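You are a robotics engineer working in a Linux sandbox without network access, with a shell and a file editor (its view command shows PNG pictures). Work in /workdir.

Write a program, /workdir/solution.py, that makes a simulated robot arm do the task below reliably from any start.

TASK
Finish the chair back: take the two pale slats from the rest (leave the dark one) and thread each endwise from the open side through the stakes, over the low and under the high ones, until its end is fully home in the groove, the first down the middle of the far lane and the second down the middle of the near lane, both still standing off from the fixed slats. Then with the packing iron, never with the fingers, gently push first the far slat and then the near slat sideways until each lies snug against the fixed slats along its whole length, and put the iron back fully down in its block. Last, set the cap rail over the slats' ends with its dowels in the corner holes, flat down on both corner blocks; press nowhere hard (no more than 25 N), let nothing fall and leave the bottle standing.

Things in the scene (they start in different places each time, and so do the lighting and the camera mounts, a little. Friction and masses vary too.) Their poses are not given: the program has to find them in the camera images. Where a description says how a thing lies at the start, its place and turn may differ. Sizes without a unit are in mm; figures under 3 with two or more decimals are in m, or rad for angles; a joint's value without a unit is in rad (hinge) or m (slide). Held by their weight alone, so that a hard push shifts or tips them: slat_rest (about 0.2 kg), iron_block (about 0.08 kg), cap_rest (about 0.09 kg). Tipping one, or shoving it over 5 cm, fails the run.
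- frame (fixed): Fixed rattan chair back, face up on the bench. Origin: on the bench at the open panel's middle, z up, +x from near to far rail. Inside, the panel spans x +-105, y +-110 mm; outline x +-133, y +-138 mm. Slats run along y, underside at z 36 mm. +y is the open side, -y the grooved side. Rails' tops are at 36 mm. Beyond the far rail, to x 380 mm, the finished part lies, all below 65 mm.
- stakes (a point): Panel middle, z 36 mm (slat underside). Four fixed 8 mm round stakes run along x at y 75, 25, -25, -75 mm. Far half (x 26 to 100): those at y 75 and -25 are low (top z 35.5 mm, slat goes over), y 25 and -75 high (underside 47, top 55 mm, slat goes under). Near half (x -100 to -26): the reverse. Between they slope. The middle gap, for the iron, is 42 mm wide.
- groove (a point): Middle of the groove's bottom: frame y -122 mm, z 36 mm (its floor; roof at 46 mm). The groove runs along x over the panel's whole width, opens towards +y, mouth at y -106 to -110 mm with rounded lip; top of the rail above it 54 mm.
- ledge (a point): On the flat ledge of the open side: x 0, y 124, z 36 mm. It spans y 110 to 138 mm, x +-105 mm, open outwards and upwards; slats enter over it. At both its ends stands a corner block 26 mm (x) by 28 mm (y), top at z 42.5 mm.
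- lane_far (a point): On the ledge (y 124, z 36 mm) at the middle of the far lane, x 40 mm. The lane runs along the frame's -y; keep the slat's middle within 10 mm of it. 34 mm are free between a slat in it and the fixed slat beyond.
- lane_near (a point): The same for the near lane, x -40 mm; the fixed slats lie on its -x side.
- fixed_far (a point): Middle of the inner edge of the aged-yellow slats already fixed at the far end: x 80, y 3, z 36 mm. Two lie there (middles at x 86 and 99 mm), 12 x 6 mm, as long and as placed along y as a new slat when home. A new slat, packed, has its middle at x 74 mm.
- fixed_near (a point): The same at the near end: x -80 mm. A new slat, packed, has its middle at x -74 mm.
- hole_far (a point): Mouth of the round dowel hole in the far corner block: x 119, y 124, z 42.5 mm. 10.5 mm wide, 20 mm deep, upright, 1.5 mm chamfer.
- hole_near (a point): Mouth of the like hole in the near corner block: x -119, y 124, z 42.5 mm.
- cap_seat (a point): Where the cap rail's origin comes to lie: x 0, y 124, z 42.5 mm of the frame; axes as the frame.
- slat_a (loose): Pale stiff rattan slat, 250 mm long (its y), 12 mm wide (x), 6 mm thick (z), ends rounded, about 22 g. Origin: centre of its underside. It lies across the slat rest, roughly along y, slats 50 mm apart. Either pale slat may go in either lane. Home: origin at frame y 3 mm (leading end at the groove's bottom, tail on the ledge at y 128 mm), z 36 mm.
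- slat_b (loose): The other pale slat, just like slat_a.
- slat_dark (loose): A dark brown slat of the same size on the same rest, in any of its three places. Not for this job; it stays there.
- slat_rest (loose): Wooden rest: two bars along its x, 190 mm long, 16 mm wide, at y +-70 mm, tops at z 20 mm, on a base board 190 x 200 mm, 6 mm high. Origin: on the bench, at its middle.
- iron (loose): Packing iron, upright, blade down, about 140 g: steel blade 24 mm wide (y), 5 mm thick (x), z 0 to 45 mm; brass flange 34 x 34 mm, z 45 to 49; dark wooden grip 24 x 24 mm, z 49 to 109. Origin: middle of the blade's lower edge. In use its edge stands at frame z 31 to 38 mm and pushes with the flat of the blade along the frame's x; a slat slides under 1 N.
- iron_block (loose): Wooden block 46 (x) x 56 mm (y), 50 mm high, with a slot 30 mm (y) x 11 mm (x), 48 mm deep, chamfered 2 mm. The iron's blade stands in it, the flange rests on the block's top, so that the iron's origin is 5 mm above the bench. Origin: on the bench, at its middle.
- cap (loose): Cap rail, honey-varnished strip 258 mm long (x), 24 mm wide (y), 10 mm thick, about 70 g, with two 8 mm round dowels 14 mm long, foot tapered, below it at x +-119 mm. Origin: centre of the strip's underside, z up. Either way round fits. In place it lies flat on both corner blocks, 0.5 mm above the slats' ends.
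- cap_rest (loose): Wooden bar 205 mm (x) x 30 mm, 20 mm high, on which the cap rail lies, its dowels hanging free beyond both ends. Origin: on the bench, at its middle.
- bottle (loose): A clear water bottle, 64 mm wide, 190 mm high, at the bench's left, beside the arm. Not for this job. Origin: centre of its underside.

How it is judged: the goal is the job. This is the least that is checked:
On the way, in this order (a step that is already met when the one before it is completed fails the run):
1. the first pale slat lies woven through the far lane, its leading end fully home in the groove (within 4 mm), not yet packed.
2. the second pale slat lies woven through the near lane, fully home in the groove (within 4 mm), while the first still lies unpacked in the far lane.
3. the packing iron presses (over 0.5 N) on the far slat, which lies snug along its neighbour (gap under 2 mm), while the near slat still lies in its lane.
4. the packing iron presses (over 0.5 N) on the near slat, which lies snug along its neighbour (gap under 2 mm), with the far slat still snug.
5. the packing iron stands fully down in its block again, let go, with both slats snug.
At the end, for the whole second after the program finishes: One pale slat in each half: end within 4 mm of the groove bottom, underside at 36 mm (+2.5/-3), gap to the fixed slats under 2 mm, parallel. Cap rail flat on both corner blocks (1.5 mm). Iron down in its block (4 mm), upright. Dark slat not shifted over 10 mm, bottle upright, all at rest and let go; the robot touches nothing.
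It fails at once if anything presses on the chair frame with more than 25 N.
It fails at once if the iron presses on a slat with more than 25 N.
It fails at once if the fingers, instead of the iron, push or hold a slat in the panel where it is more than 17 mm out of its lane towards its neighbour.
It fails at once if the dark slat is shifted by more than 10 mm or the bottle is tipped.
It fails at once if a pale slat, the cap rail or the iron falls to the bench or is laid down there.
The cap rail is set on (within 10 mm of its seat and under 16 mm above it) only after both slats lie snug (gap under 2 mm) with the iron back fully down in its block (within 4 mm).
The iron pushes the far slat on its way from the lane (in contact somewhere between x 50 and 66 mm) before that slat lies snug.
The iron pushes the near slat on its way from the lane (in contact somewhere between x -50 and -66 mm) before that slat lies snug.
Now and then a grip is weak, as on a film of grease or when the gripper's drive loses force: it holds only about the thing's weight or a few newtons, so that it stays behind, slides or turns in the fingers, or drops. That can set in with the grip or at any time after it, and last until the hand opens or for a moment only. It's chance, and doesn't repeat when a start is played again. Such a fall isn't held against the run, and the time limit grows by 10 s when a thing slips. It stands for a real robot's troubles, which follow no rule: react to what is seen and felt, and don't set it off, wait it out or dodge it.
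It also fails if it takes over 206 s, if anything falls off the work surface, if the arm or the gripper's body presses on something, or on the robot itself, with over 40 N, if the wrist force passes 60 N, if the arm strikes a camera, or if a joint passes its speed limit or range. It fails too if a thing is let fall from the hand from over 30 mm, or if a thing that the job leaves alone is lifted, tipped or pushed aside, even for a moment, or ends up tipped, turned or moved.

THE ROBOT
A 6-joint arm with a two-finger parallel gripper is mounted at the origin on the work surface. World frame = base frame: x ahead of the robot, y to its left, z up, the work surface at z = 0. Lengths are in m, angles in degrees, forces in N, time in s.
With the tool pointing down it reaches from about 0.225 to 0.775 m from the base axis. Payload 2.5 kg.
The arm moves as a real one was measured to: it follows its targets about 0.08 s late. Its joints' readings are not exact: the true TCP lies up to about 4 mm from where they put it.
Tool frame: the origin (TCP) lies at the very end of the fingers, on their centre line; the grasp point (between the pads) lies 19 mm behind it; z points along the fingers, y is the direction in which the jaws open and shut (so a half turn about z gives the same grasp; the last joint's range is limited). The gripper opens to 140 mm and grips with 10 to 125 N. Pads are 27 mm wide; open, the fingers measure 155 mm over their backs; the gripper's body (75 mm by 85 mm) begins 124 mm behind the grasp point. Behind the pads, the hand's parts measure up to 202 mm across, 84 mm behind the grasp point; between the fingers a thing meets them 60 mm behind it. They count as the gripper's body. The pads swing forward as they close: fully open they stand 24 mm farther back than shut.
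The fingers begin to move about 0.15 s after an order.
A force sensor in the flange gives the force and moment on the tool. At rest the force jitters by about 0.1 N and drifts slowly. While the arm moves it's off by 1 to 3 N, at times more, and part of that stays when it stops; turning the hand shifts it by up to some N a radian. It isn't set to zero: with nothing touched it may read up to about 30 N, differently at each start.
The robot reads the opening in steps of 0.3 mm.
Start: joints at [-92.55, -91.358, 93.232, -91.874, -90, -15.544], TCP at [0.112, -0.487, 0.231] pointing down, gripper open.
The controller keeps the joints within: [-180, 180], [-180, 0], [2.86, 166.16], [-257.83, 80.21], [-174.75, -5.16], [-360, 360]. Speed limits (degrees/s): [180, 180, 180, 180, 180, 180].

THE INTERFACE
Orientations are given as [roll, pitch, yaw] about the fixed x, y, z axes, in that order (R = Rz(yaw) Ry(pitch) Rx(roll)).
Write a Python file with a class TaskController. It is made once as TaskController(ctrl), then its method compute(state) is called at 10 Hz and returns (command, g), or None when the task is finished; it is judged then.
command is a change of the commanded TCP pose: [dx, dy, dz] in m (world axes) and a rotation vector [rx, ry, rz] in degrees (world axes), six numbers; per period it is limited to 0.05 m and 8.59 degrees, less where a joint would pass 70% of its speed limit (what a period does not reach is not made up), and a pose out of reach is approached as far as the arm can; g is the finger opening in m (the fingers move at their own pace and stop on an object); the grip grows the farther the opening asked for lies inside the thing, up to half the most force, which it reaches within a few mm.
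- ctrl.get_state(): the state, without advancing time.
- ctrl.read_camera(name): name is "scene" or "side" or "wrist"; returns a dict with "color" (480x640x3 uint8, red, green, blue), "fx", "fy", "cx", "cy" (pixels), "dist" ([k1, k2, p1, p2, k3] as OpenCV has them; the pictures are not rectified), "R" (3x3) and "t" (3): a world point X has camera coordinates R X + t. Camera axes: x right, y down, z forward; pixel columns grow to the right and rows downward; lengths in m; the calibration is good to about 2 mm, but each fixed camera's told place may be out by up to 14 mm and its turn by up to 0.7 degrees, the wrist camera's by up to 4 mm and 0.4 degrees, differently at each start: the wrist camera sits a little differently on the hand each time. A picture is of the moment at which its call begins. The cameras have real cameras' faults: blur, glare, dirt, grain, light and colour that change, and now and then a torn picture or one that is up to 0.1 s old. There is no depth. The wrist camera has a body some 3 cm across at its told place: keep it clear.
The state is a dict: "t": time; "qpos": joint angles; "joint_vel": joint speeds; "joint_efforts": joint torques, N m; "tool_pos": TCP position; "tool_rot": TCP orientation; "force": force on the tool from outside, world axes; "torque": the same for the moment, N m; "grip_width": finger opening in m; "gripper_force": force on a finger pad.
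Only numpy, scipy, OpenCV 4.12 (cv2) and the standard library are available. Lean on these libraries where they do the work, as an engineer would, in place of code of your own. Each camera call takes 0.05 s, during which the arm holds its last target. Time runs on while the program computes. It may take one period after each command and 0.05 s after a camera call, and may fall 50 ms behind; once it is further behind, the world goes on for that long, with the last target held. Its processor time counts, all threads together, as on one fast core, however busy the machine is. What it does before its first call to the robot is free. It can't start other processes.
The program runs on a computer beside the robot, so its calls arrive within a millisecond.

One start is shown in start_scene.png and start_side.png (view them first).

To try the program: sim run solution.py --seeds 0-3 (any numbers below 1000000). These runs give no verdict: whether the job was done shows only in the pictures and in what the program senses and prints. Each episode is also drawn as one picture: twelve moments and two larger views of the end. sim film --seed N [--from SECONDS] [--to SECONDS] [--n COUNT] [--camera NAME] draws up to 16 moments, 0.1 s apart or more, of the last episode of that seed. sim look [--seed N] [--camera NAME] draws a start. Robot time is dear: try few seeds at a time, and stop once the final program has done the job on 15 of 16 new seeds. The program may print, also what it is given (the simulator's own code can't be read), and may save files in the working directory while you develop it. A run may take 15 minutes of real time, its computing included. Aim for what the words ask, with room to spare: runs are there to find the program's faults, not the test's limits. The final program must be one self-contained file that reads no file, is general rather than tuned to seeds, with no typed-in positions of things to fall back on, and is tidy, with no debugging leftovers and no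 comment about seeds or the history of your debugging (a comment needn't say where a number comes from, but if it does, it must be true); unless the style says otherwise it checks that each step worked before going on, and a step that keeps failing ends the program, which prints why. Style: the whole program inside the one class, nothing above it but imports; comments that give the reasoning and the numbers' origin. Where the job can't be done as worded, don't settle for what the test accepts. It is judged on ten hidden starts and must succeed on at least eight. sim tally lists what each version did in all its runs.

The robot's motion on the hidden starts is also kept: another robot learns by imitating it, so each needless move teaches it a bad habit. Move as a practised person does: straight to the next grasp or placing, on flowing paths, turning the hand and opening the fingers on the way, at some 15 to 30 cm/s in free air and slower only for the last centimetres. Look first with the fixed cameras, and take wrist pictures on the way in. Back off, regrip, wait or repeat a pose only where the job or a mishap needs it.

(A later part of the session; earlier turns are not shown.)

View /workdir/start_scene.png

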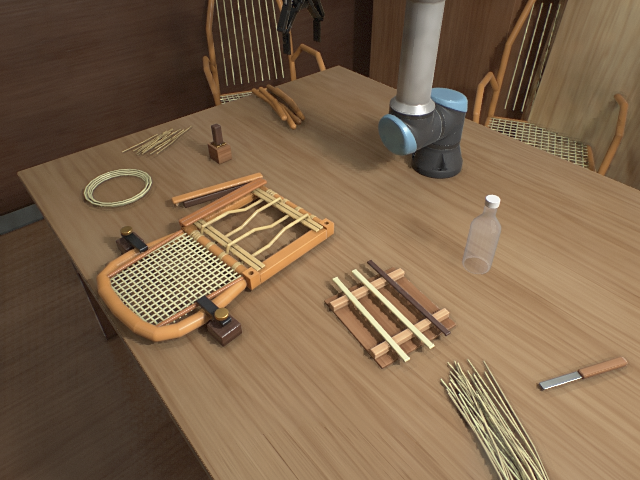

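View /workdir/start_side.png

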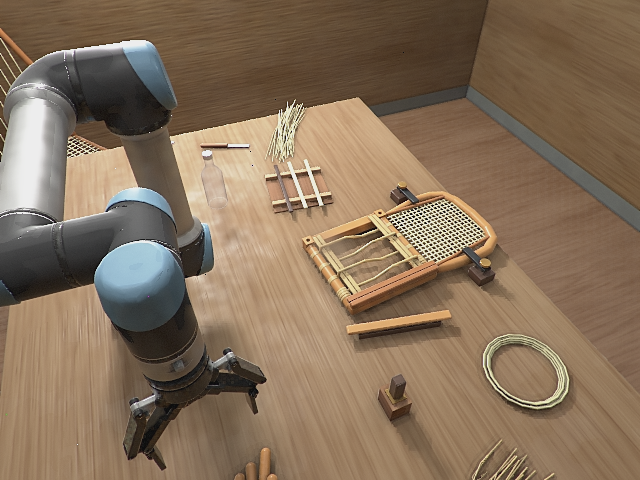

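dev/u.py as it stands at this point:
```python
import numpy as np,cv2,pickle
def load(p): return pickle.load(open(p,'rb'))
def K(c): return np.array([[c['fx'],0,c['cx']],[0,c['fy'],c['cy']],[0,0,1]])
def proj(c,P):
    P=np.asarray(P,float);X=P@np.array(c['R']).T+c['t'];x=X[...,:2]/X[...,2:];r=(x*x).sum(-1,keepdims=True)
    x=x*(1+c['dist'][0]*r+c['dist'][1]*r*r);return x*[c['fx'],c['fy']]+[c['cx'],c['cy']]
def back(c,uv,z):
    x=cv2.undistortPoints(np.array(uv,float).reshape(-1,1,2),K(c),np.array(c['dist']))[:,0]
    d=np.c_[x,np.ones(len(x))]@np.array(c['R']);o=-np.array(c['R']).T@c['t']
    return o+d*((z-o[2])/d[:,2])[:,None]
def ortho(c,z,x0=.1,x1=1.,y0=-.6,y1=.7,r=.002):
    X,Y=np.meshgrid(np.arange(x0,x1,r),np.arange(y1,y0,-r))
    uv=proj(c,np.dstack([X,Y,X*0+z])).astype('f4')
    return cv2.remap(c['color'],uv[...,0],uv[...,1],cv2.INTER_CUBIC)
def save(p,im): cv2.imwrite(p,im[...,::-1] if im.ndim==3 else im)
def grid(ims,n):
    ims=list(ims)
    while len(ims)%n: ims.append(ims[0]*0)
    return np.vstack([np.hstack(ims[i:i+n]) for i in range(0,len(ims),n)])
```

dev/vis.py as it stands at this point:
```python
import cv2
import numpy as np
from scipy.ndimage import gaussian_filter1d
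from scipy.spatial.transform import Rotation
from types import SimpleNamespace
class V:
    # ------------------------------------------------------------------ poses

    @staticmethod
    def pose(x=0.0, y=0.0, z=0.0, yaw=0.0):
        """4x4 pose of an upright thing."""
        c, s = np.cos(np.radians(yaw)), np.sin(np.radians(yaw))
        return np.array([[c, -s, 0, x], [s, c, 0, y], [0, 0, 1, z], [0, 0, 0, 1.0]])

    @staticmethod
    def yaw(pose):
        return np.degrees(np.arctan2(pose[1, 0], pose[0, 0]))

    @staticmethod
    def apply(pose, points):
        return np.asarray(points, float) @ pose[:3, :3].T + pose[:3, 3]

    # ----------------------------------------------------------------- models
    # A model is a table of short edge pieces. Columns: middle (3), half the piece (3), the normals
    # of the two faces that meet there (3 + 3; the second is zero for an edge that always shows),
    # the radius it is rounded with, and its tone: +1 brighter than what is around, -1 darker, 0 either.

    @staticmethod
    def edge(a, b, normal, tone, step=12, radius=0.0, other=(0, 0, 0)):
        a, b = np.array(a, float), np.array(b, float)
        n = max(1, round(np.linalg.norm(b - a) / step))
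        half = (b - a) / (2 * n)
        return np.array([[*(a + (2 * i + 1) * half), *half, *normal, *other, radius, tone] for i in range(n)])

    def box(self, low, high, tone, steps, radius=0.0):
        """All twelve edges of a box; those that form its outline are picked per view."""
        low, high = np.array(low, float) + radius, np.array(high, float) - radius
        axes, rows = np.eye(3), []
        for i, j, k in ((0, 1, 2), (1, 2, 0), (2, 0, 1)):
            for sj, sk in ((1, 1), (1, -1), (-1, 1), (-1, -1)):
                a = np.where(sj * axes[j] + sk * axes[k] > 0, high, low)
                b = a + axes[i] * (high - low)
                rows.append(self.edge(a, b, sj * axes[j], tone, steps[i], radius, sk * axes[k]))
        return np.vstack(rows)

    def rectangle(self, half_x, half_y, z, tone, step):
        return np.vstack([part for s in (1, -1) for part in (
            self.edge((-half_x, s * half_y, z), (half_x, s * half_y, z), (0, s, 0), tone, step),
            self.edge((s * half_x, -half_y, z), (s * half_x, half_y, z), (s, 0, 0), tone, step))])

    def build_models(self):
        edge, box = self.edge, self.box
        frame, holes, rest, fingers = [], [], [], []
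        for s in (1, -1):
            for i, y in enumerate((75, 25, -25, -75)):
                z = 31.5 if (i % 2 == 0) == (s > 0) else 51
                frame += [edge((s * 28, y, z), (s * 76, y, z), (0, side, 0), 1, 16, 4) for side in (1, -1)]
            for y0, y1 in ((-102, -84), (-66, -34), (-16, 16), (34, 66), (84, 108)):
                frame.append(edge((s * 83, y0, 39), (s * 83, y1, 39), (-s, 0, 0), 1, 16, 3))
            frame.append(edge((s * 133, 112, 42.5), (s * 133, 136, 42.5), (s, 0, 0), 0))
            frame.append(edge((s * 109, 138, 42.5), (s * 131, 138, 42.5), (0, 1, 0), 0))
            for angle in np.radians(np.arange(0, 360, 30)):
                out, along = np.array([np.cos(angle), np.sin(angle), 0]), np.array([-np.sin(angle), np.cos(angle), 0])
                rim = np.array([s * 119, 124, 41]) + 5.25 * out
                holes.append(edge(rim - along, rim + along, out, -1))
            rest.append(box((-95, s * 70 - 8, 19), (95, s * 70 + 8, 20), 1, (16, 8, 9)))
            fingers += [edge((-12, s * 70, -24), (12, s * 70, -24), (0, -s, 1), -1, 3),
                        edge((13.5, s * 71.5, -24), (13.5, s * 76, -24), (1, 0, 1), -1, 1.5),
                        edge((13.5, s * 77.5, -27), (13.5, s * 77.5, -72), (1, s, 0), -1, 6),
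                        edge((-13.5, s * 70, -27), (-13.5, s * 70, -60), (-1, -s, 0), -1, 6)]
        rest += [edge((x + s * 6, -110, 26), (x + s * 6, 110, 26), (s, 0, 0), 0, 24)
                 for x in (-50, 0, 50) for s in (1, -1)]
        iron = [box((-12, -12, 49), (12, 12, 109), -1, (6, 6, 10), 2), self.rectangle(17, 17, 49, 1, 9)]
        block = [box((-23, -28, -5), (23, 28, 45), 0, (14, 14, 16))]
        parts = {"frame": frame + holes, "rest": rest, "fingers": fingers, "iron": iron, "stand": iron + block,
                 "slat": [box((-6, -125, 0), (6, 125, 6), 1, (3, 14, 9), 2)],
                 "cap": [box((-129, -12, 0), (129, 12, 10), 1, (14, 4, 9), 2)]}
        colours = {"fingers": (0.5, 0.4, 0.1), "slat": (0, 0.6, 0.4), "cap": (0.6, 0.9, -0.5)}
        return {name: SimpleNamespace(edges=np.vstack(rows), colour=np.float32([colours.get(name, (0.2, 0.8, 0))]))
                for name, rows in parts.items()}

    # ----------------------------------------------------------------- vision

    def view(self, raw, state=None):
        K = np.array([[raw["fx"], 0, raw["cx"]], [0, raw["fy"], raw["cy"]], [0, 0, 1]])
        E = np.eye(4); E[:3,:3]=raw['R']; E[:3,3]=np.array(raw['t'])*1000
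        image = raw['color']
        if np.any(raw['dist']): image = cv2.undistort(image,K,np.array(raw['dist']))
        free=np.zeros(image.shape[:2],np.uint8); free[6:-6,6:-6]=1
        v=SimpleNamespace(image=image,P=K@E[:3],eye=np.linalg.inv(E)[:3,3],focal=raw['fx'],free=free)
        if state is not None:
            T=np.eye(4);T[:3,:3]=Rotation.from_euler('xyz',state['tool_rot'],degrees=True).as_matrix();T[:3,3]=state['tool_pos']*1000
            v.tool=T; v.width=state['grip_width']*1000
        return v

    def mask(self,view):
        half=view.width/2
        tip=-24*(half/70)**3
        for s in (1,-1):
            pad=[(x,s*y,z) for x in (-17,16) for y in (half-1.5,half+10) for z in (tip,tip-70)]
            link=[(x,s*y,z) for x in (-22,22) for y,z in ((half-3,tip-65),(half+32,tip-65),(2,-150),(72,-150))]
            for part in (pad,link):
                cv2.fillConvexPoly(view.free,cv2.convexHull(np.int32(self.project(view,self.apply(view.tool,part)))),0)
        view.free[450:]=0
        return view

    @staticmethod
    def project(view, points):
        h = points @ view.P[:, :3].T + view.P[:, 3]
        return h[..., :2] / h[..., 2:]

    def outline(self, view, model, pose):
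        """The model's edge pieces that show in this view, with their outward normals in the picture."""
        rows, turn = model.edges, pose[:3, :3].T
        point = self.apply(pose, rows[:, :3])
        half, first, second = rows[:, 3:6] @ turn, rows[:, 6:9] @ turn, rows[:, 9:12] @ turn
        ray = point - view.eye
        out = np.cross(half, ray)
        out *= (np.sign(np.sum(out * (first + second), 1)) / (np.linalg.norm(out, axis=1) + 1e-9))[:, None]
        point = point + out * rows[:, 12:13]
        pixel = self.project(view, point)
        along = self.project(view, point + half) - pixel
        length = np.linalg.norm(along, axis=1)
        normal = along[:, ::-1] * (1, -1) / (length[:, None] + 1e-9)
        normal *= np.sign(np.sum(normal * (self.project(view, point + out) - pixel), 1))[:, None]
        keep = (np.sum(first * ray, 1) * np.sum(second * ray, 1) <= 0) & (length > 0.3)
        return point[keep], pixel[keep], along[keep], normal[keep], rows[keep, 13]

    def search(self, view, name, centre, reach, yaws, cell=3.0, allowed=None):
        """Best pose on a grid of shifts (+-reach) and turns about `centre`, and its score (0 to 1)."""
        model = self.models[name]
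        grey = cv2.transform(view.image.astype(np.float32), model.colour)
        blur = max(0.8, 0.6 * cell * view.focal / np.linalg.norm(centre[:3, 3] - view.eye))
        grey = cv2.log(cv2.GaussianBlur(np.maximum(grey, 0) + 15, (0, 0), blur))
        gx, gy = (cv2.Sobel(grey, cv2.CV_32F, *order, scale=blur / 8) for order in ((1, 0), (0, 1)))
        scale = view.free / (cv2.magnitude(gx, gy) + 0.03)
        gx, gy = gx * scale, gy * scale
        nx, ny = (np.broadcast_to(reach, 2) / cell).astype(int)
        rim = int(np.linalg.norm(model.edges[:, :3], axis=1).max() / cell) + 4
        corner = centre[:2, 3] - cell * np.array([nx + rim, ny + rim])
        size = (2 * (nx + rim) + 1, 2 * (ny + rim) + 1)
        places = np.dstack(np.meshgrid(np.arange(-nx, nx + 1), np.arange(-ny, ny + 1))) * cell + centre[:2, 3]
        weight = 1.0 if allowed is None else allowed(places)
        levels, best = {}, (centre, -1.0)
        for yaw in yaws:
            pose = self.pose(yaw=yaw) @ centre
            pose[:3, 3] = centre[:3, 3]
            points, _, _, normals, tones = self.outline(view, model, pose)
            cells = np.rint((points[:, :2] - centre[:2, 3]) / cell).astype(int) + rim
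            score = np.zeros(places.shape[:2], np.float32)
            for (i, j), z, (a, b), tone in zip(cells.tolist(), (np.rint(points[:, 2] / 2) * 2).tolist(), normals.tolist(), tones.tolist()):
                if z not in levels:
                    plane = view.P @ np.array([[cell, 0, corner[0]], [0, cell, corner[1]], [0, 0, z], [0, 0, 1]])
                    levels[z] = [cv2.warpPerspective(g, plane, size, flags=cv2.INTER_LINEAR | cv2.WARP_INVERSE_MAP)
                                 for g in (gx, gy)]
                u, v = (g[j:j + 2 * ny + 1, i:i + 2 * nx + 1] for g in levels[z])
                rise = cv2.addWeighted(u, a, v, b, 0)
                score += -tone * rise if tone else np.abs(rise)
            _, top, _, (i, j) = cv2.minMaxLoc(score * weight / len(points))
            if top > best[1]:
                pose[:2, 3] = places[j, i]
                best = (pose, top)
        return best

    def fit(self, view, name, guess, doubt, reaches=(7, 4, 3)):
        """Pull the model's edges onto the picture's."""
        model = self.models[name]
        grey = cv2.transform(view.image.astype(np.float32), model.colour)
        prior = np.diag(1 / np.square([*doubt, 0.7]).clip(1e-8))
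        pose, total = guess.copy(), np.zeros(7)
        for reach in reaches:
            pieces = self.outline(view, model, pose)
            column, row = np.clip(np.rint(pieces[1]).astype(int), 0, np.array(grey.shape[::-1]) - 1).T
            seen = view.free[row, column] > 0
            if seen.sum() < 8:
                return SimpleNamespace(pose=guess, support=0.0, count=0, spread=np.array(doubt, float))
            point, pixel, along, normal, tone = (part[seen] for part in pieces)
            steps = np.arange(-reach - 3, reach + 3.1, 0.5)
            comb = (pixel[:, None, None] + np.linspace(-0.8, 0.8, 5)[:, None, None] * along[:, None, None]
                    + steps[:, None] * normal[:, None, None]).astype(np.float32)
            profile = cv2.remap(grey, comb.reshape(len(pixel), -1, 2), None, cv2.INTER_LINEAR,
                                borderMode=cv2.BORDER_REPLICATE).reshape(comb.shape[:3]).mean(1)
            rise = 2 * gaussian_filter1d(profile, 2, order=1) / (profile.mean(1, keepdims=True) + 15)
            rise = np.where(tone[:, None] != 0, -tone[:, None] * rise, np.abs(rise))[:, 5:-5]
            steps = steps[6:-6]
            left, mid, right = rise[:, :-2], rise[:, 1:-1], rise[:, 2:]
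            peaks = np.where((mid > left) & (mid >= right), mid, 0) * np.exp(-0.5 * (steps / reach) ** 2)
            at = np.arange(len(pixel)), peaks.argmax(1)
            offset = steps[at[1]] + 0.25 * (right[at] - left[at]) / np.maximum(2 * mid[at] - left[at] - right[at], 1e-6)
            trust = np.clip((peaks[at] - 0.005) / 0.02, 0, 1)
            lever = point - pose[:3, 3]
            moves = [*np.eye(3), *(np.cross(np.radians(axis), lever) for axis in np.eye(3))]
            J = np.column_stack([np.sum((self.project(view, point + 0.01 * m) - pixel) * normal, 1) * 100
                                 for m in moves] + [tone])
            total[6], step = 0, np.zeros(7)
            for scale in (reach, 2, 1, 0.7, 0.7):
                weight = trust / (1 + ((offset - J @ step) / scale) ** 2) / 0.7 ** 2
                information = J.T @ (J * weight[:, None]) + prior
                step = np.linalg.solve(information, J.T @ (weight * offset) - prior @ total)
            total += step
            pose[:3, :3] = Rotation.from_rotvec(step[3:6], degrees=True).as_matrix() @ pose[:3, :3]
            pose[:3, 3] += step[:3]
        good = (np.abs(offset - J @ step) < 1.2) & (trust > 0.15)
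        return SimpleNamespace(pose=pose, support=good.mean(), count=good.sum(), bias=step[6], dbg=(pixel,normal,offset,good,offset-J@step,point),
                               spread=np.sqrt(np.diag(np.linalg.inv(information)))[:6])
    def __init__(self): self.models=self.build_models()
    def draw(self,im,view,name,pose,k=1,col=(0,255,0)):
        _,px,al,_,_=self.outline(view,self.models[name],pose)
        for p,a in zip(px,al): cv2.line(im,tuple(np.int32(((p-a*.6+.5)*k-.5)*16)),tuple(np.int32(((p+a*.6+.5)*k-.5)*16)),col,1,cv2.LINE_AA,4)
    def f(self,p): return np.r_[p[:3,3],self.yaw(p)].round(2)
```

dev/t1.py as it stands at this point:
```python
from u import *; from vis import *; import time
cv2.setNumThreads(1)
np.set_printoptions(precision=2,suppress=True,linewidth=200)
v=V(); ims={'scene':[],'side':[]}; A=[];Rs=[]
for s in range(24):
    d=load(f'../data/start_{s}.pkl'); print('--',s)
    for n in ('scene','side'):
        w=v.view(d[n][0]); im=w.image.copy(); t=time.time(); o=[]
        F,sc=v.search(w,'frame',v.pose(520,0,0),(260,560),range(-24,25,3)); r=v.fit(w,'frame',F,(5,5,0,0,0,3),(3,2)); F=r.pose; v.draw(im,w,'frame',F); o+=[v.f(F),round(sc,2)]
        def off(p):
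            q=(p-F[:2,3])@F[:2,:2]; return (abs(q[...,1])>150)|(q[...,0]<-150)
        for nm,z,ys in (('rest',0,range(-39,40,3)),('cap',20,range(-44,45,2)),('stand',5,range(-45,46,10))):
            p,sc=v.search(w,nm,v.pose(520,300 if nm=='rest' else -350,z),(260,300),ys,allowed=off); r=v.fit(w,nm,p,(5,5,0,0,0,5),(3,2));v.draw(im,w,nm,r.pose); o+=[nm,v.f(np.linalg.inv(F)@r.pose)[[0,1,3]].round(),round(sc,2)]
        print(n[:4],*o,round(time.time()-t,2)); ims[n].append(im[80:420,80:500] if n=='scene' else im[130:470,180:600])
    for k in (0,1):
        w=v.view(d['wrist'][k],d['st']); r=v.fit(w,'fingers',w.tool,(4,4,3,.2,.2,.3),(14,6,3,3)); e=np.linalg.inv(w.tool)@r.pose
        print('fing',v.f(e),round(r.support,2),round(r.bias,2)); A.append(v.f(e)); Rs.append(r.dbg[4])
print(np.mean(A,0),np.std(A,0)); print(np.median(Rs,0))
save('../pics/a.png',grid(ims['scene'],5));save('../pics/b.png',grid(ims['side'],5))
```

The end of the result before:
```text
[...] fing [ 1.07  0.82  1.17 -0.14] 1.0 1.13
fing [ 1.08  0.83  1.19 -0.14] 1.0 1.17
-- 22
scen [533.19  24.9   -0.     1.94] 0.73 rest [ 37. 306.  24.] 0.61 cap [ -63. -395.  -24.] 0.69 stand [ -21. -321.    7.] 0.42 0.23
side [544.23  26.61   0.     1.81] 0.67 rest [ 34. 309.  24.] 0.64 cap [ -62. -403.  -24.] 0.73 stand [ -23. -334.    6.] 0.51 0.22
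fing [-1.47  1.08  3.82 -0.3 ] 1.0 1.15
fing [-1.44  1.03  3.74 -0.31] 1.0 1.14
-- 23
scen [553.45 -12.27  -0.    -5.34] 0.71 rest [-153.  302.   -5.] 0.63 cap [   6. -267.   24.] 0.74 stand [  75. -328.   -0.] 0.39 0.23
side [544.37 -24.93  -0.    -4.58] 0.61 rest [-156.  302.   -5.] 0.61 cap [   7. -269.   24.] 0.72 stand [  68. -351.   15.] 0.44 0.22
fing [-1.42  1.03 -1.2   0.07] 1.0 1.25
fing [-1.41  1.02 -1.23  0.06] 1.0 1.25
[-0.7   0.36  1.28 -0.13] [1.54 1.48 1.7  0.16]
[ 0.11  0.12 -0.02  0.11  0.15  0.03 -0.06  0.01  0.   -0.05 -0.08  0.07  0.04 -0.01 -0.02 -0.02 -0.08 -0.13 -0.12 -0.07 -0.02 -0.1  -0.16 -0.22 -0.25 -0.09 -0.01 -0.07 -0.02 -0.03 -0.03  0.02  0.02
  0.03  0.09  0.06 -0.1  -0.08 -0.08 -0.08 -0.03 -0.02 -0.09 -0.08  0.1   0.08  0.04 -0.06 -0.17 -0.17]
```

```bash
cd /workdir/dev; python3 - <<'E'
s=open('vis.py').read()
a=s.index('    def search(');b=s.index('    def fit(')
s=s[:a]+'''    def slopes(self, view, model, blur):
        """Brightness gradient, squashed so that a faint and a glaring edge count nearly alike."""
        grey = cv2.transform(view.image.astype(np.float32), model.colour)
        grey = cv2.log(cv2.GaussianBlur(np.maximum(grey, 0) + 15, (0, 0), blur))
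        gx, gy = (cv2.Sobel(grey, cv2.CV_32F, *order, scale=blur / 8) for order in ((1, 0), (0, 1)))
        scale = view.free / (cv2.magnitude(gx, gy) + 0.03)
        return gx * scale, gy * scale

    def search(self, views, name, centre, reach, turns, cell=3.0, allowed=None):
        """Best pose on a grid of shifts (+-reach) and turns about `centre`, and its score (0 to 1)."""
        model, middle = self.models[name], centre[:3, 3]
        slopes = [self.slopes(view, model, max(0.8, 0.6 * cell * view.focal / np.linalg.norm(middle - view.eye)))
                  for view in views]
        nx, ny = (np.broadcast_to(reach, 2) / cell).astype(int)
        rim = int(np.linalg.norm(model.edges[:, :3], axis=1).max() / cell) + 4
        corner = middle[:2] - cell * np.array([nx + rim, ny + rim])
        size = (2 * (nx + rim) + 1, 2 * (ny + rim) + 1)
        places = np.dstack(np.meshgrid(np.arange(-nx, nx + 1), np.arange(-ny, ny + 1))) * cell + middle[:2]
        weight = np.float32(1 if allowed is None else allowed(places)) / len(views)
        layers, best = {}, (centre, -1.0)
        for turn in turns:
            pose = self.pose(yaw=turn) @ centre
            pose[:3, 3] = middle
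            score = np.zeros(places.shape[:2], np.float32)
            for n, view in enumerate(views):
                points, _, _, normals, tones = self.outline(view, model, pose)
                cells = np.rint((points - (*middle[:2], 0)) / (cell, cell, 2)).astype(int) + (rim, rim, 0)
                for (i, j, k), (a, b), tone in zip(cells.tolist(), (normals / len(tones)).tolist(), tones.tolist()):
                    if (n, k) not in layers:
                        plane = view.P @ [[cell, 0, corner[0]], [0, cell, corner[1]], [0, 0, 2 * k], [0, 0, 1]]
                        layers[n, k] = [cv2.warpPerspective(g, np.linalg.inv(plane), size) for g in slopes[n]]
                    gx, gy = (g[j:j + 2 * ny + 1, i:i + 2 * nx + 1] for g in layers[n, k])
                    rise = cv2.addWeighted(gx, a, gy, b, 0)
                    score += -tone * rise if tone else np.abs(rise)
            _, top, _, (i, j) = cv2.minMaxLoc(score * weight)
            if top > best[1]:
                pose[:2, 3] = places[j, i]
                best = (pose, top)
        return best

'''+s[b:]
s=s.replace('''        grey = cv2.transform(view.image.astype(np.float32), model.colour)
        prior''','''        grey = cv2.transform(np.square(view.image, dtype=np.float32), model.colour / 255)
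        prior''').replace("rise = 2 * gaussian_filter1d(profile, 2, order=1) / (profile.mean(1, keepdims=True) + 15)","rise = gaussian_filter1d(profile, 2, order=1) / (profile.mean(1, keepdims=True) + 5)")
open('vis.py','w').write(s)
E
cat > t1.py <<'E'
from u import *; from vis import *; import time
cv2.setNumThreads(1)
np.set_printoptions(precision=2,suppress=True,linewidth=200)
v=V(); ims=[]; A=[];Rs=[]
for s in range(24):
    d=load(f'../data/start_{s}.pkl'); ws=[v.view(d[n][0]) for n in ('scene','side')];Fs=[];o=[]
    for w in ws:
        F,sc=v.search([w],'frame',v.pose(520,0,0),(260,560),range(-24,25,3)); Fs.append(v.fit(w,'frame',F,(15,15,15,0,0,3),(3,2,2)).pose)
    o.append([round(f[2,3]) for f in Fs])
    F=v.pose(*np.mean([v.f(f) for f in Fs],0)*[1,1,0,1])
    for w,f in zip(ws,Fs): M=f@np.linalg.inv(F); w.P=w.P@M; w.eye=v.apply(np.linalg.inv(M),w.eye)
    def off(p):
        q=(p-F[:2,3])@F[:2,:2]; return (abs(q[...,1])>160)|(q[...,0]<-160)
    for nm,z,ys in (('rest',0,range(-39,40,3)),('cap',20,range(-44,45,2)),('stand',5,range(-45,46,10))):
        p,sc=v.search(ws,nm,v.pose(520,0,z),(260,620),ys,allowed=off); o+=[nm,v.f(np.linalg.inv(F)@p)[[0,1,3]].round(),round(sc,2)]
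    for w in ws:
        im=cv2.resize(w.image,None,fx=3,fy=3,interpolation=cv2.INTER_CUBIC); v.draw(im,w,'stand',p,3); ims.append(cv2.getRectSubPix(im,(200,220),tuple(3*v.project(w,p[:3,3]+[0,0,50]))))
    w=v.view(d['wrist'][0],d['st']); r=v.fit(w,'fingers',w.tool,(4,4,3,.2,.2,.3),(14,6,3,3)); e=np.linalg.inv(w.tool)@r.pose
    print(s,*o,'fing',v.f(e),round(r.support,2),round(r.bias,2)); A.append(v.f(e)); Rs.append(r.dbg[4])
print(np.mean(A,0),np.std(A,0)); print(np.median(Rs,0))
save('../pics/a.png',grid(ims,8))
D,L=load('../data/survey0.pkl'); ims=[]
for d in D:
    w=v.mask(v.view(d,d['st'])); im=cv2.resize(w.image//(2-w.free[...,None]),None,fx=1,fy=1)
    for nm,g in (('frame',v.pose(575,-134,0,-6)),('slat',v.pose(550,190,20,-6)),('cap',v.pose(574,-368,20,-20)),('iron',v.pose(520,-465,5,-12))):
        t=time.time();p,sc=v.search([w],nm,g,21,(-4,-2,0,2,4));t1=time.time()
        if sc<.25: continue
        r=v.fit(w,nm,p,(5,5,3,.2,.2,3)); t2=time.time()
        if r.count: print(d['tag'],round(d['st']['t'],2),nm,round(sc,2),v.f(r.pose),r.spread[[0,1,2,5]],round(r.support,2),r.count,round(r.bias,2),round(t1-t,3),round(t2-t1,3)); v.draw(im,w,nm,r.pose)
    if d['tag']=='st': ims.append(im)
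save('../pics/b.png',grid(ims,3))
E
python3 t1.py
```

View /workdir/pics/a.png

View /workdir/pics/b.png

```text
0 [4, -14] rest [-110.  311.    0.] 0.58 cap [  24. -236.  -14.] 0.73 stand [ -24. -350.   -9.] 0.33 fing [-2.29  1.3   1.04 -0.45] 1.0 1.3
1 [-14, -13] rest [ 50. 428. -18.] 0.61 cap [ -70. -283.   -4.] 0.68 stand [-151. -408.  -21.] 0.32 fing [-1.65 -2.01  1.29 -0.22] 1.0 1.02
2 [-12, 1] rest [-149.  390.    8.] 0.6 cap [  82. -307.    7.] 0.66 stand [ -48. -221.   30.] 0.37 fing [-2.9   1.39  2.82  0.13] 1.0 0.82
3 [-2, -16] rest [ -8. 342. -10.] 0.61 cap [ -21. -207.    1.] 0.79 stand [-127. -283.   24.] 0.31 fing [ 0.01  0.37  0.33 -0.24] 1.0 0.79
4 [15, -11] rest [-69. 382. -13.] 0.54 cap [ -71. -200.    7.] 0.61 stand [  62. -341.   10.] 0.32 fing [ 0.61  0.48  5.08 -0.34] 1.0 0.73
5 [11, 3] rest [ 59. 306. -22.] 0.49 cap [ -87. -214.   -6.] 0.71 stand [ -74. -306.  -23.] 0.32 fing [ 2.93  1.56  3.83 -0.02] 0.98 0.99
6 [1, 2] rest [-19. 344.   1.] 0.61 cap [   3. -235.    1.] 0.74 stand [-108. -357.    6.] 0.3 fing [-0.54  1.49 -0.67 -0.26] 1.0 0.87
7 [1, -6] rest [-16. 313.  -9.] 0.59 cap [  41. -209.    7.] 0.68 stand [-110. -356.  -12.] 0.38 fing [-0.65 -0.48  1.08 -0.28] 1.0 0.67
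8 [4, -11] rest [-80. 299.  -3.] 0.56 cap [ -35. -218.  -15.] 0.72 stand [-136. -461.  -18.] 0.34 fing [-1.08 -0.53  1.29  0.1 ] 1.0 0.88
9 [-10, -10] rest [ 40. 350.   5.] 0.58 cap [ -98. -284.  -22.] 0.66 stand [-108. -392.   31.] 0.31 fing [ 0.17  2.28  1.29 -0.14] 1.0 0.95
10 [-6, 1] rest [-84. 447.  20.] 0.66 cap [ -21. -292.   -7.] 0.69 stand [ -40. -350.   50.] 0.29 fing [-2.42 -2.28  3.81 -0.26] 1.0 0.63
11 [5, 4] rest [-78. 377.  -1.] 0.61 cap [ -26. -242.    9.] 0.7 stand [-72. 347.   0.] 0.35 fing [-3.11  2.34  3.53  0.01] 0.86 1.04
12 [-8, -5] rest [-52. 327.  19.] 0.53 cap [ -29. -267.  -10.] 0.65 stand [  -0. -418.  -21.] 0.4 fing [ 1.11  0.02 -0.79 -0.08] 1.0 0.88
13 [1, -6] rest [-105.  315.   -3.] 0.57 cap [   0. -343.    7.] 0.71 stand [ -99. -244.   28.] 0.4 fing [-0.02  2.81  0.63  0.01] 1.0 0.91
14 [-15, -8] rest [ -9. 342.  -2.] 0.56 cap [ -53. -220.    1.] 0.66 stand [ -83. -287.  -50.] 0.32 fing [-1.67  1.3   1.32 -0.19] 1.0 0.92
15 [-16, -12] rest [ 26. 381.  -3.] 0.59 cap [ -17. -203.   -2.] 0.62 stand [  50. -325.   41.] 0.38 fing [ 0.1  -3.25 -0.79 -0.12] 1.0 0.84
16 [-21, 0] rest [ 32. 372.  17.] 0.55 cap [  68. -326.   26.] 0.69 stand [ -22. -257.  -13.] 0.32 fing [-2.33  0.1   0.18 -0.01] 1.0 0.94
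17 [2, -7] rest [-66. 344.   1.] 0.57 cap [ -12. -216.   -1.] 0.69 stand [ -91. -329.    6.] 0.39 fing [ 2.15 -0.04 -0.52  0.12] 1.0 0.65
18 [-18, 0] rest [-119.  291.   -0.] 0.51 cap [   3. -426.    4.] 0.46 stand [ -70. -355.   11.] 0.36 fing [-2.26  1.16 -0.43 -0.06] 1.0 0.96
19 [5, -4] rest [-68. 313.   5.] 0.59 cap [  38. -262.    3.] 0.66 stand [ -73. -368.   10.] 0.35 fing [-0.75 -1.66  2.05  0.13] 1.0 0.63
20 [0, -11] rest [ 49. 310.  -6.] 0.62 cap [-106. -326.  -24.] 0.67 stand [ 46. 280. -15.] 0.35 fing [-0.35  0.48  0.29 -0.2 ] 1.0 0.61
21 [-3, -17] rest [-147.  323.    2.] 0.57 cap [  69. -322.   -5.] 0.58 stand [-137.  291.    0.] 0.33 fing [ 1.06  0.86  1.13 -0.1 ] 1.0 0.61
22 [0, 6] rest [ 35. 306.  25.] 0.62 cap [ -63. -399.  -24.] 0.66 stand [ -22. -331.    3.] 0.38 fing [-1.47  1.05  3.93 -0.31] 1.0 0.79
23 [-7, -11] rest [-154.  305.   -4.] 0.6 cap [   7. -271.   25.] 0.7 stand [  69. -356.   10.] 0.35 fing [-1.41  1.04 -1.21  0.07] 1.0 0.86
[-0.7   0.41  1.27 -0.11] [1.53 1.48 1.72 0.16]
[ 0.13  0.13 -0.03  0.12  0.11  0.04 -0.02  0.03  0.   -0.04 -0.06 -0.01  0.02 -0.03 -0.07 -0.08 -0.09 -0.09 -0.13 -0.1  -0.07 -0.17 -0.18 -0.35 -0.26 -0.07 -0.02 -0.04 -0.03 -0.03 -0.03  0.03  0.02
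  0.04  0.09  0.04 -0.06 -0.02 -0.01 -0.01  0.04  0.03 -0.04  0.01  0.2   0.16  0.12  0.01 -0.07 -0.05]
st 2.65 cap 0.51 [ 591.44 -361.84   19.88  -18.07] [3.59 1.55 2.82 0.16] 0.85 29 -0.92 0.004 0.003
st 2.65 iron 0.54 [ 520.25 -467.58   -0.35  -14.27] [0.28 0.39 2.05 0.9 ] 0.75 30 1.06 0.005 0.002
st 4.8 frame 0.64 [ 582.18 -126.06    1.97   -4.27] [0.17 0.18 0.49 0.07] 0.98 80 0.4 0.007 0.003
st 5.85 frame 0.48 [ 582.66 -126.79    2.05   -4.23] [0.15 0.13 0.33 0.07] 0.89 56 0.35 0.007 0.003
mv 5.9 frame 0.48 [ 582.63 -126.78    2.04   -4.22] [0.15 0.13 0.33 0.07] 0.89 56 0.35 0.007 0.003
mv 6.15 frame 0.48 [ 582.81 -126.41    1.39   -4.29] [0.14 0.13 0.32 0.07] 0.94 59 0.38 0.007 0.003
mv 6.4 frame 0.42 [ 583.68 -125.64    0.83   -4.32] [0.17 0.13 0.37 0.08] 0.87 47 0.56 0.007 0.003
mv 6.65 frame 0.54 [ 585.25 -125.93    1.32   -4.26] [0.16 0.15 0.4  0.07] 0.61 48 1.28 0.008 0.003
mv 6.9 frame 0.41 [ 586.95 -125.25    1.63   -4.34] [0.19 0.17 0.45 0.08] 0.58 37 1.38 0.008 0.003
mv 7.15 frame 0.29 [ 588.87 -123.43    1.77   -4.35] [0.26 0.21 0.58 0.08] 0.64 29 1.41 0.008 0.003
mv 7.15 slat 0.28 [552.87 185.92  20.71  -6.59] [0.57 0.51 2.97 0.38] 1.0 15 1.41 0.004 0.002
mv 7.4 slat 0.48 [554.28 186.55  20.68  -6.39] [0.28 0.32 2.98 0.13] 1.0 27 1.43 0.004 0.003
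mv 7.65 slat 0.58 [555.5  186.91  20.49  -6.3 ] [0.32 0.52 2.96 0.09] 1.0 35 1.46 0.005 0.003
st 8.3 slat 0.6 [555.97 186.22  20.37  -6.19] [0.34 0.63 2.95 0.08] 1.0 36 1.21 0.004 0.003
st 9.25 slat 0.38 [559.2  189.98  20.72  -6.12] [0.81 4.97 2.93 0.14] 1.0 21 0.94 0.004 0.003
mv 9.3 slat 0.37 [559.17 189.98  20.84  -6.11] [0.81 4.97 2.93 0.15] 1.0 21 1.09 0.004 0.003
mv 9.55 slat 0.38 [558.87 187.01  20.82  -6.14] [0.79 4.97 2.94 0.15] 1.0 21 1.11 0.004 0.003
mv 9.8 slat 0.4 [558.98 199.    20.51  -5.87] [0.69 4.97 2.95 0.14] 1.0 22 0.8 0.004 0.002
mv 10.05 slat 0.41 [555.04 182.29  20.97  -5.76] [0.27 0.72 2.93 0.16] 0.96 22 1.41 0.004 0.003
mv 10.55 frame 0.3 [ 588.29 -127.96    1.87   -4.62] [0.19 0.2  0.48 0.08] 0.62 29 1.12 0.009 0.003
mv 10.8 frame 0.4 [ 586.67 -128.24    2.2    -4.42] [0.16 0.15 0.42 0.07] 0.64 41 1.73 0.008 0.003
mv 11.05 frame 0.53 [ 585.64 -128.25    2.65   -4.26] [0.14 0.13 0.35 0.06] 0.84 61 0.96 0.008 0.003
st 11.7 frame 0.59 [ 585.21 -128.27    2.11   -4.31] [0.12 0.1  0.27 0.05] 0.94 76 0.77 0.007 0.003
st 14.45 frame 0.38 [ 588.66 -128.89    3.09   -4.31] [0.21 0.21 0.41 0.08] 0.94 49 0.47 0.008 0.003
st 14.45 slat 0.41 [551.73 184.63  20.64  -6.13] [0.36 0.88 2.93 0.16] 1.0 24 1.1 0.004 0.002
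st 16.5 cap 0.44 [ 593.28 -367.04   20.89  -18.06] [1.76 0.66 2.78 0.09] 0.82 37 1.45 0.004 0.003
st 16.5 iron 0.32 [ 527.42 -474.84    2.83  -14.54] [0.3  0.78 1.58 1.04] 0.62 25 1.24 0.004 0.002
```

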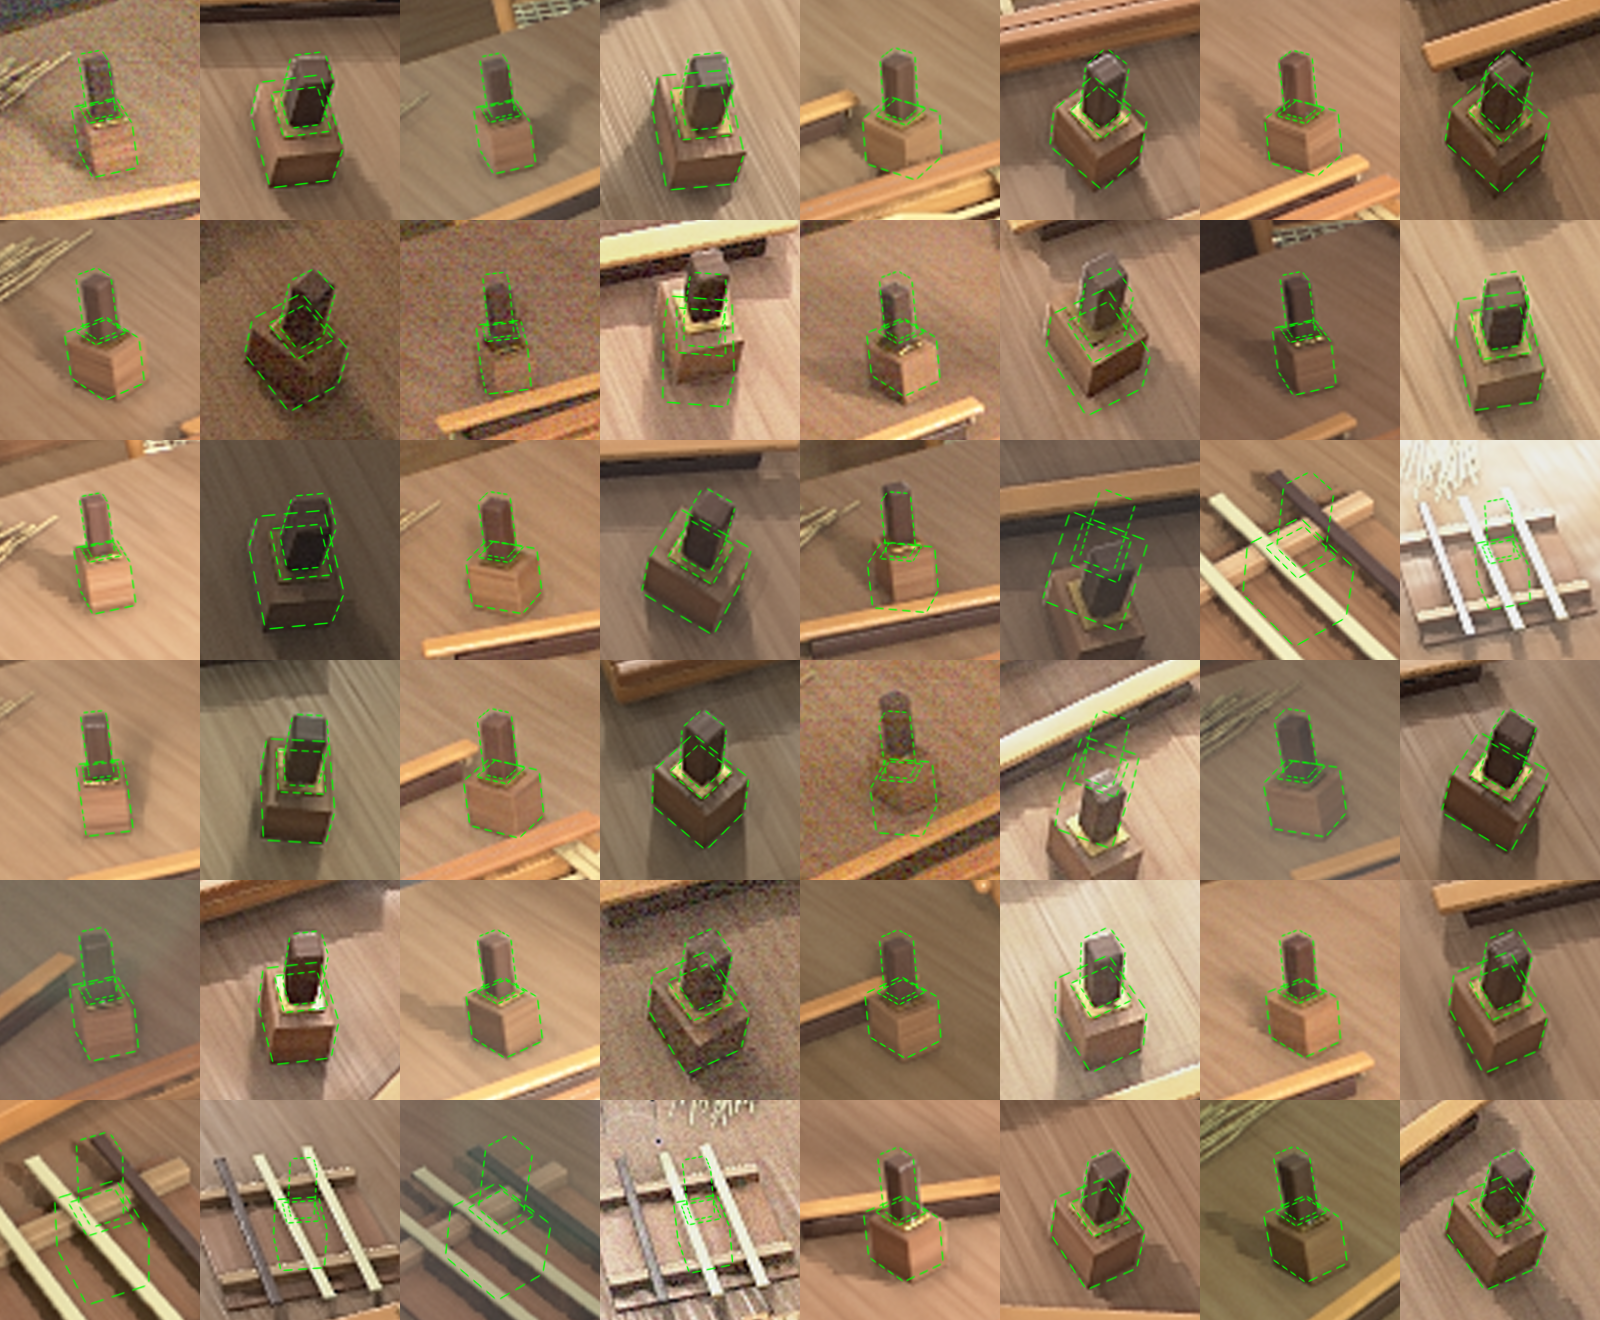

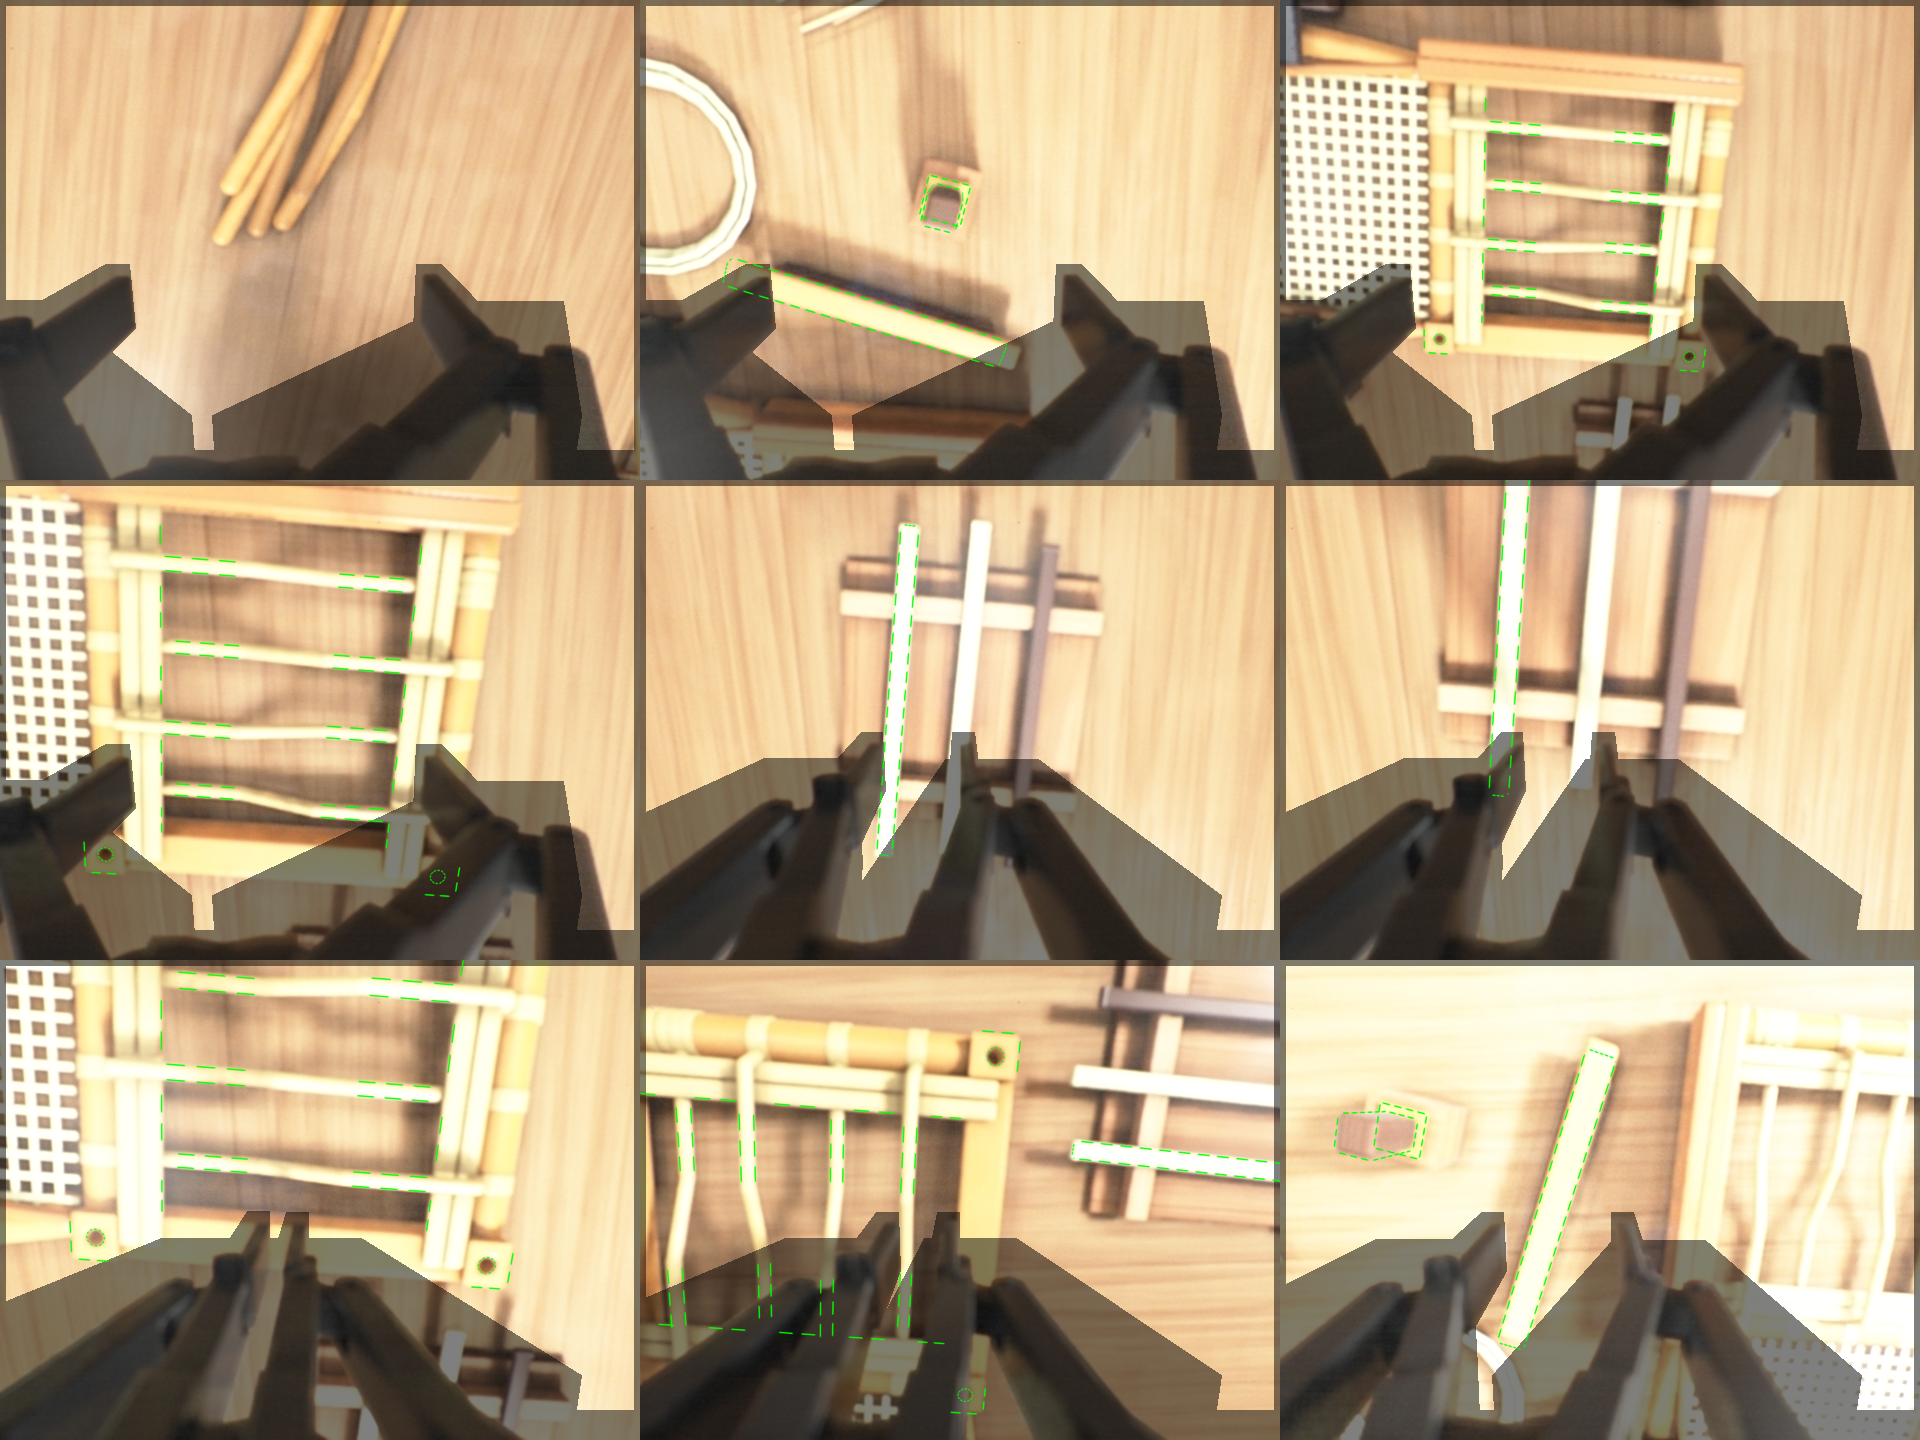

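```bash
cd /workdir/dev; cat > t2.py <<'E'
from u import *; from vis import *; import time
from scipy.optimize import least_squares
np.set_printoptions(precision=2,suppress=True,linewidth=200)
v=V();D,L=load('../data/survey0.pkl')
def fk(q):
    T=v.pose(yaw=180)
    for a,d,r,al in zip(q,(162.5,0,0,133.3,99.7,99.6),(0,-425,-392.2,0,0,0),(90,0,0,90,-90,0)):
        X=np.eye(4);X[0,3]=r;X[:3,:3]=Rotation.from_euler('x',al,degrees=True).as_matrix();T=T@v.pose(0,0,d,a)@X
    return T
def tw(p):
    T=np.eye(4);T[:3,3]=p[:3];T[:3,:3]=Rotation.from_rotvec(p[3:6],degrees=True).as_matrix();return T
obs=[]
for d in D:
    w=v.view(d,d['st'])
    if d['tag']=='st': print(v.f(np.linalg.inv(fk(d['st']['qpos']))@w.tool))
    for k,(nm,g) in enumerate((('frame',v.pose(585,-127,0,-4.3)),('slat',v.pose(555,186,20,-6)))):
        v.mask(w);p,sc=v.search([w],nm,g,9,(0,))
        if sc<.25: continue
        r=v.fit(w,nm,p,(5,5,3,1,1,3)); px,n,o,good,res,pt=r.dbg
        if k==0: print('   ',d['tag'],v.f(r.pose),r.pose[:2,2]*57.3,r.spread)
        obs.append((k,w,d['st'],v.apply(np.linalg.inv(r.pose),pt[good]),(v.project(w,pt)+n*res[:,None])[good],n[good]))
def f(x,pr=False):
    out=[x[:6]/[.01,.3,.3,.5,.5,2],x[6:12]/[2,2,2,.2,.2,.2]]
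    for k,w,st,P,px,n in obs:
        T=fk(st['qpos']+x[:6]-x[18]*st['joint_vel'])@np.linalg.inv(fk(st['qpos']))@w.tool
        O=v.pose(*x[12+3*k:14+3*k],20*k,x[14+3*k])
        e=((v.project(w,v.apply(w.tool@tw(x[6:12])@np.linalg.inv(T)@O,P))-px)*n).sum(1); out.append(e/2)
        if pr: print(k,round(st['t'],1),e.std().round(2),np.linalg.lstsq(n,e,rcond=.05)[0])
    out.append((x[[6,7,8,11]]-[-2.3,1.3,1,-.45])/[.7,.3,1,.1])
    return np.concatenate(out)
r=least_squares(f,np.r_[np.zeros(12),585,-127,-4,555,186,-6,0.]);f(r.x,1);print(r.x,r.x[18]);print(np.sqrt(np.diag(np.linalg.inv(r.jac.T@r.jac))))
E
python3 t2.py
```

```text
[ -0.65  -0.28 243.76 -90.  ]
[ -0.61   0.36 243.75 -90.  ]
[ -0.38   0.59 243.75 -90.  ]
    st [ 582.05 -125.84    1.87   -4.24] [ 0.36 -0.37] [0.2  0.28 0.59 0.34 0.37 0.08]
[ -0.38   0.6  243.7  -90.  ]
    st [ 582.51 -126.57    2.06   -4.21] [ 0.35 -0.39] [0.2  0.19 0.36 0.27 0.43 0.08]
    mv [ 582.49 -126.57    2.07   -4.2 ] [ 0.37 -0.37] [0.2  0.19 0.36 0.27 0.43 0.08]
    mv [ 582.72 -126.31    1.46   -4.27] [ 0.26 -0.22] [0.18 0.17 0.34 0.26 0.41 0.07]
    mv [ 583.71 -125.51    0.82   -4.32] [-0.14 -0.25] [0.22 0.21 0.39 0.33 0.46 0.08]
    mv [ 585.18 -126.15    1.64   -4.35] [-0.72  0.38] [0.15 0.22 0.59 0.33 0.24 0.07]
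    mv [ 587.33 -125.6     2.13   -4.27] [-1.2   0.98] [0.19 0.28 0.72 0.43 0.35 0.08]
    mv [ 589.6  -123.89    0.84   -4.14] [-0.77 -0.08] [0.4  0.49 1.31 0.62 0.52 0.11]
[ -0.02   0.71 243.71 -90.  ]
[  0.07   0.71 243.68 -90.  ]
    mv [ 588.32 -127.99    1.08   -4.65] [-0.35 -0.25] [0.19 0.43 1.26 0.6  0.39 0.09]
    mv [ 586.6  -128.56    3.41   -4.44] [-0.11  0.78] [0.16 0.25 0.71 0.37 0.27 0.07]
    mv [ 585.66 -128.34    2.91   -4.25] [0.14 0.17] [0.15 0.18 0.5  0.27 0.2  0.06]
[ -0.29   0.65 243.69 -90.  ]
    st [ 585.19 -128.29    2.11   -4.32] [-0.26  0.06] [0.12 0.12 0.33 0.19 0.15 0.05]
[  0.64   0.31 243.7  -90.  ]
    st [ 588.82 -129.22    2.87   -4.3 ] [-0.31  0.54] [0.31 0.26 0.52 0.24 0.34 0.09]
[  0.45   0.55 243.74 -90.  ]
0 4.8 0.45 [ 0.18 -0.09]
0 5.8 0.46 [ 0.16 -0.14]
0 5.9 0.45 [ 0.15 -0.15]
0 6.2 0.46 [ 0.22 -0.  ]
0 6.4 0.7 [ 0.09 -0.4 ]
0 6.7 1.11 [-0.09  1.18]
0 6.9 0.74 [-0.07  0.04]
0 7.2 1.36 [-0.11 -1.61]
1 7.2 0.39 [0.14 0.87]
1 7.4 0.31 [ 0.16 -0.13]
1 7.7 0.4 [ 0.18 -1.13]
1 8.3 0.26 [ 0.15 -0.69]
1 9.2 0.36 [-0.01 -0.  ]
1 9.3 0.35 [-0.02 -0.  ]
1 9.6 0.5 [0.12 0.01]
1 9.8 0.59 [-0.05 -0.  ]
1 10.1 1.26 [-0.75  3.2 ]
0 10.6 1.0 [ 0.15 -0.37]
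0 10.8 0.84 [-0.22 -0.54]
0 11.1 0.74 [-0.24 -0.12]
0 11.7 0.77 [-0.14  0.67]
0 14.4 0.67 [ 0.35 -0.36]
1 14.4 1.03 [-2.96 -0.24]
[   0.      0.27   -0.04   -0.19   -0.19    1.75   -2.84    1.22    0.02    0.18   -0.14   -0.36  582.76 -131.66   -6.42  557.28  180.62   -8.25    0.  ] 0.0037572908305949994
[0.01 0.13 0.16 0.17 0.15 0.15 0.25 0.19 0.79 0.11 0.15 0.09 0.65 1.09 0.13 0.64 1.12 0.13 0.  ]
```

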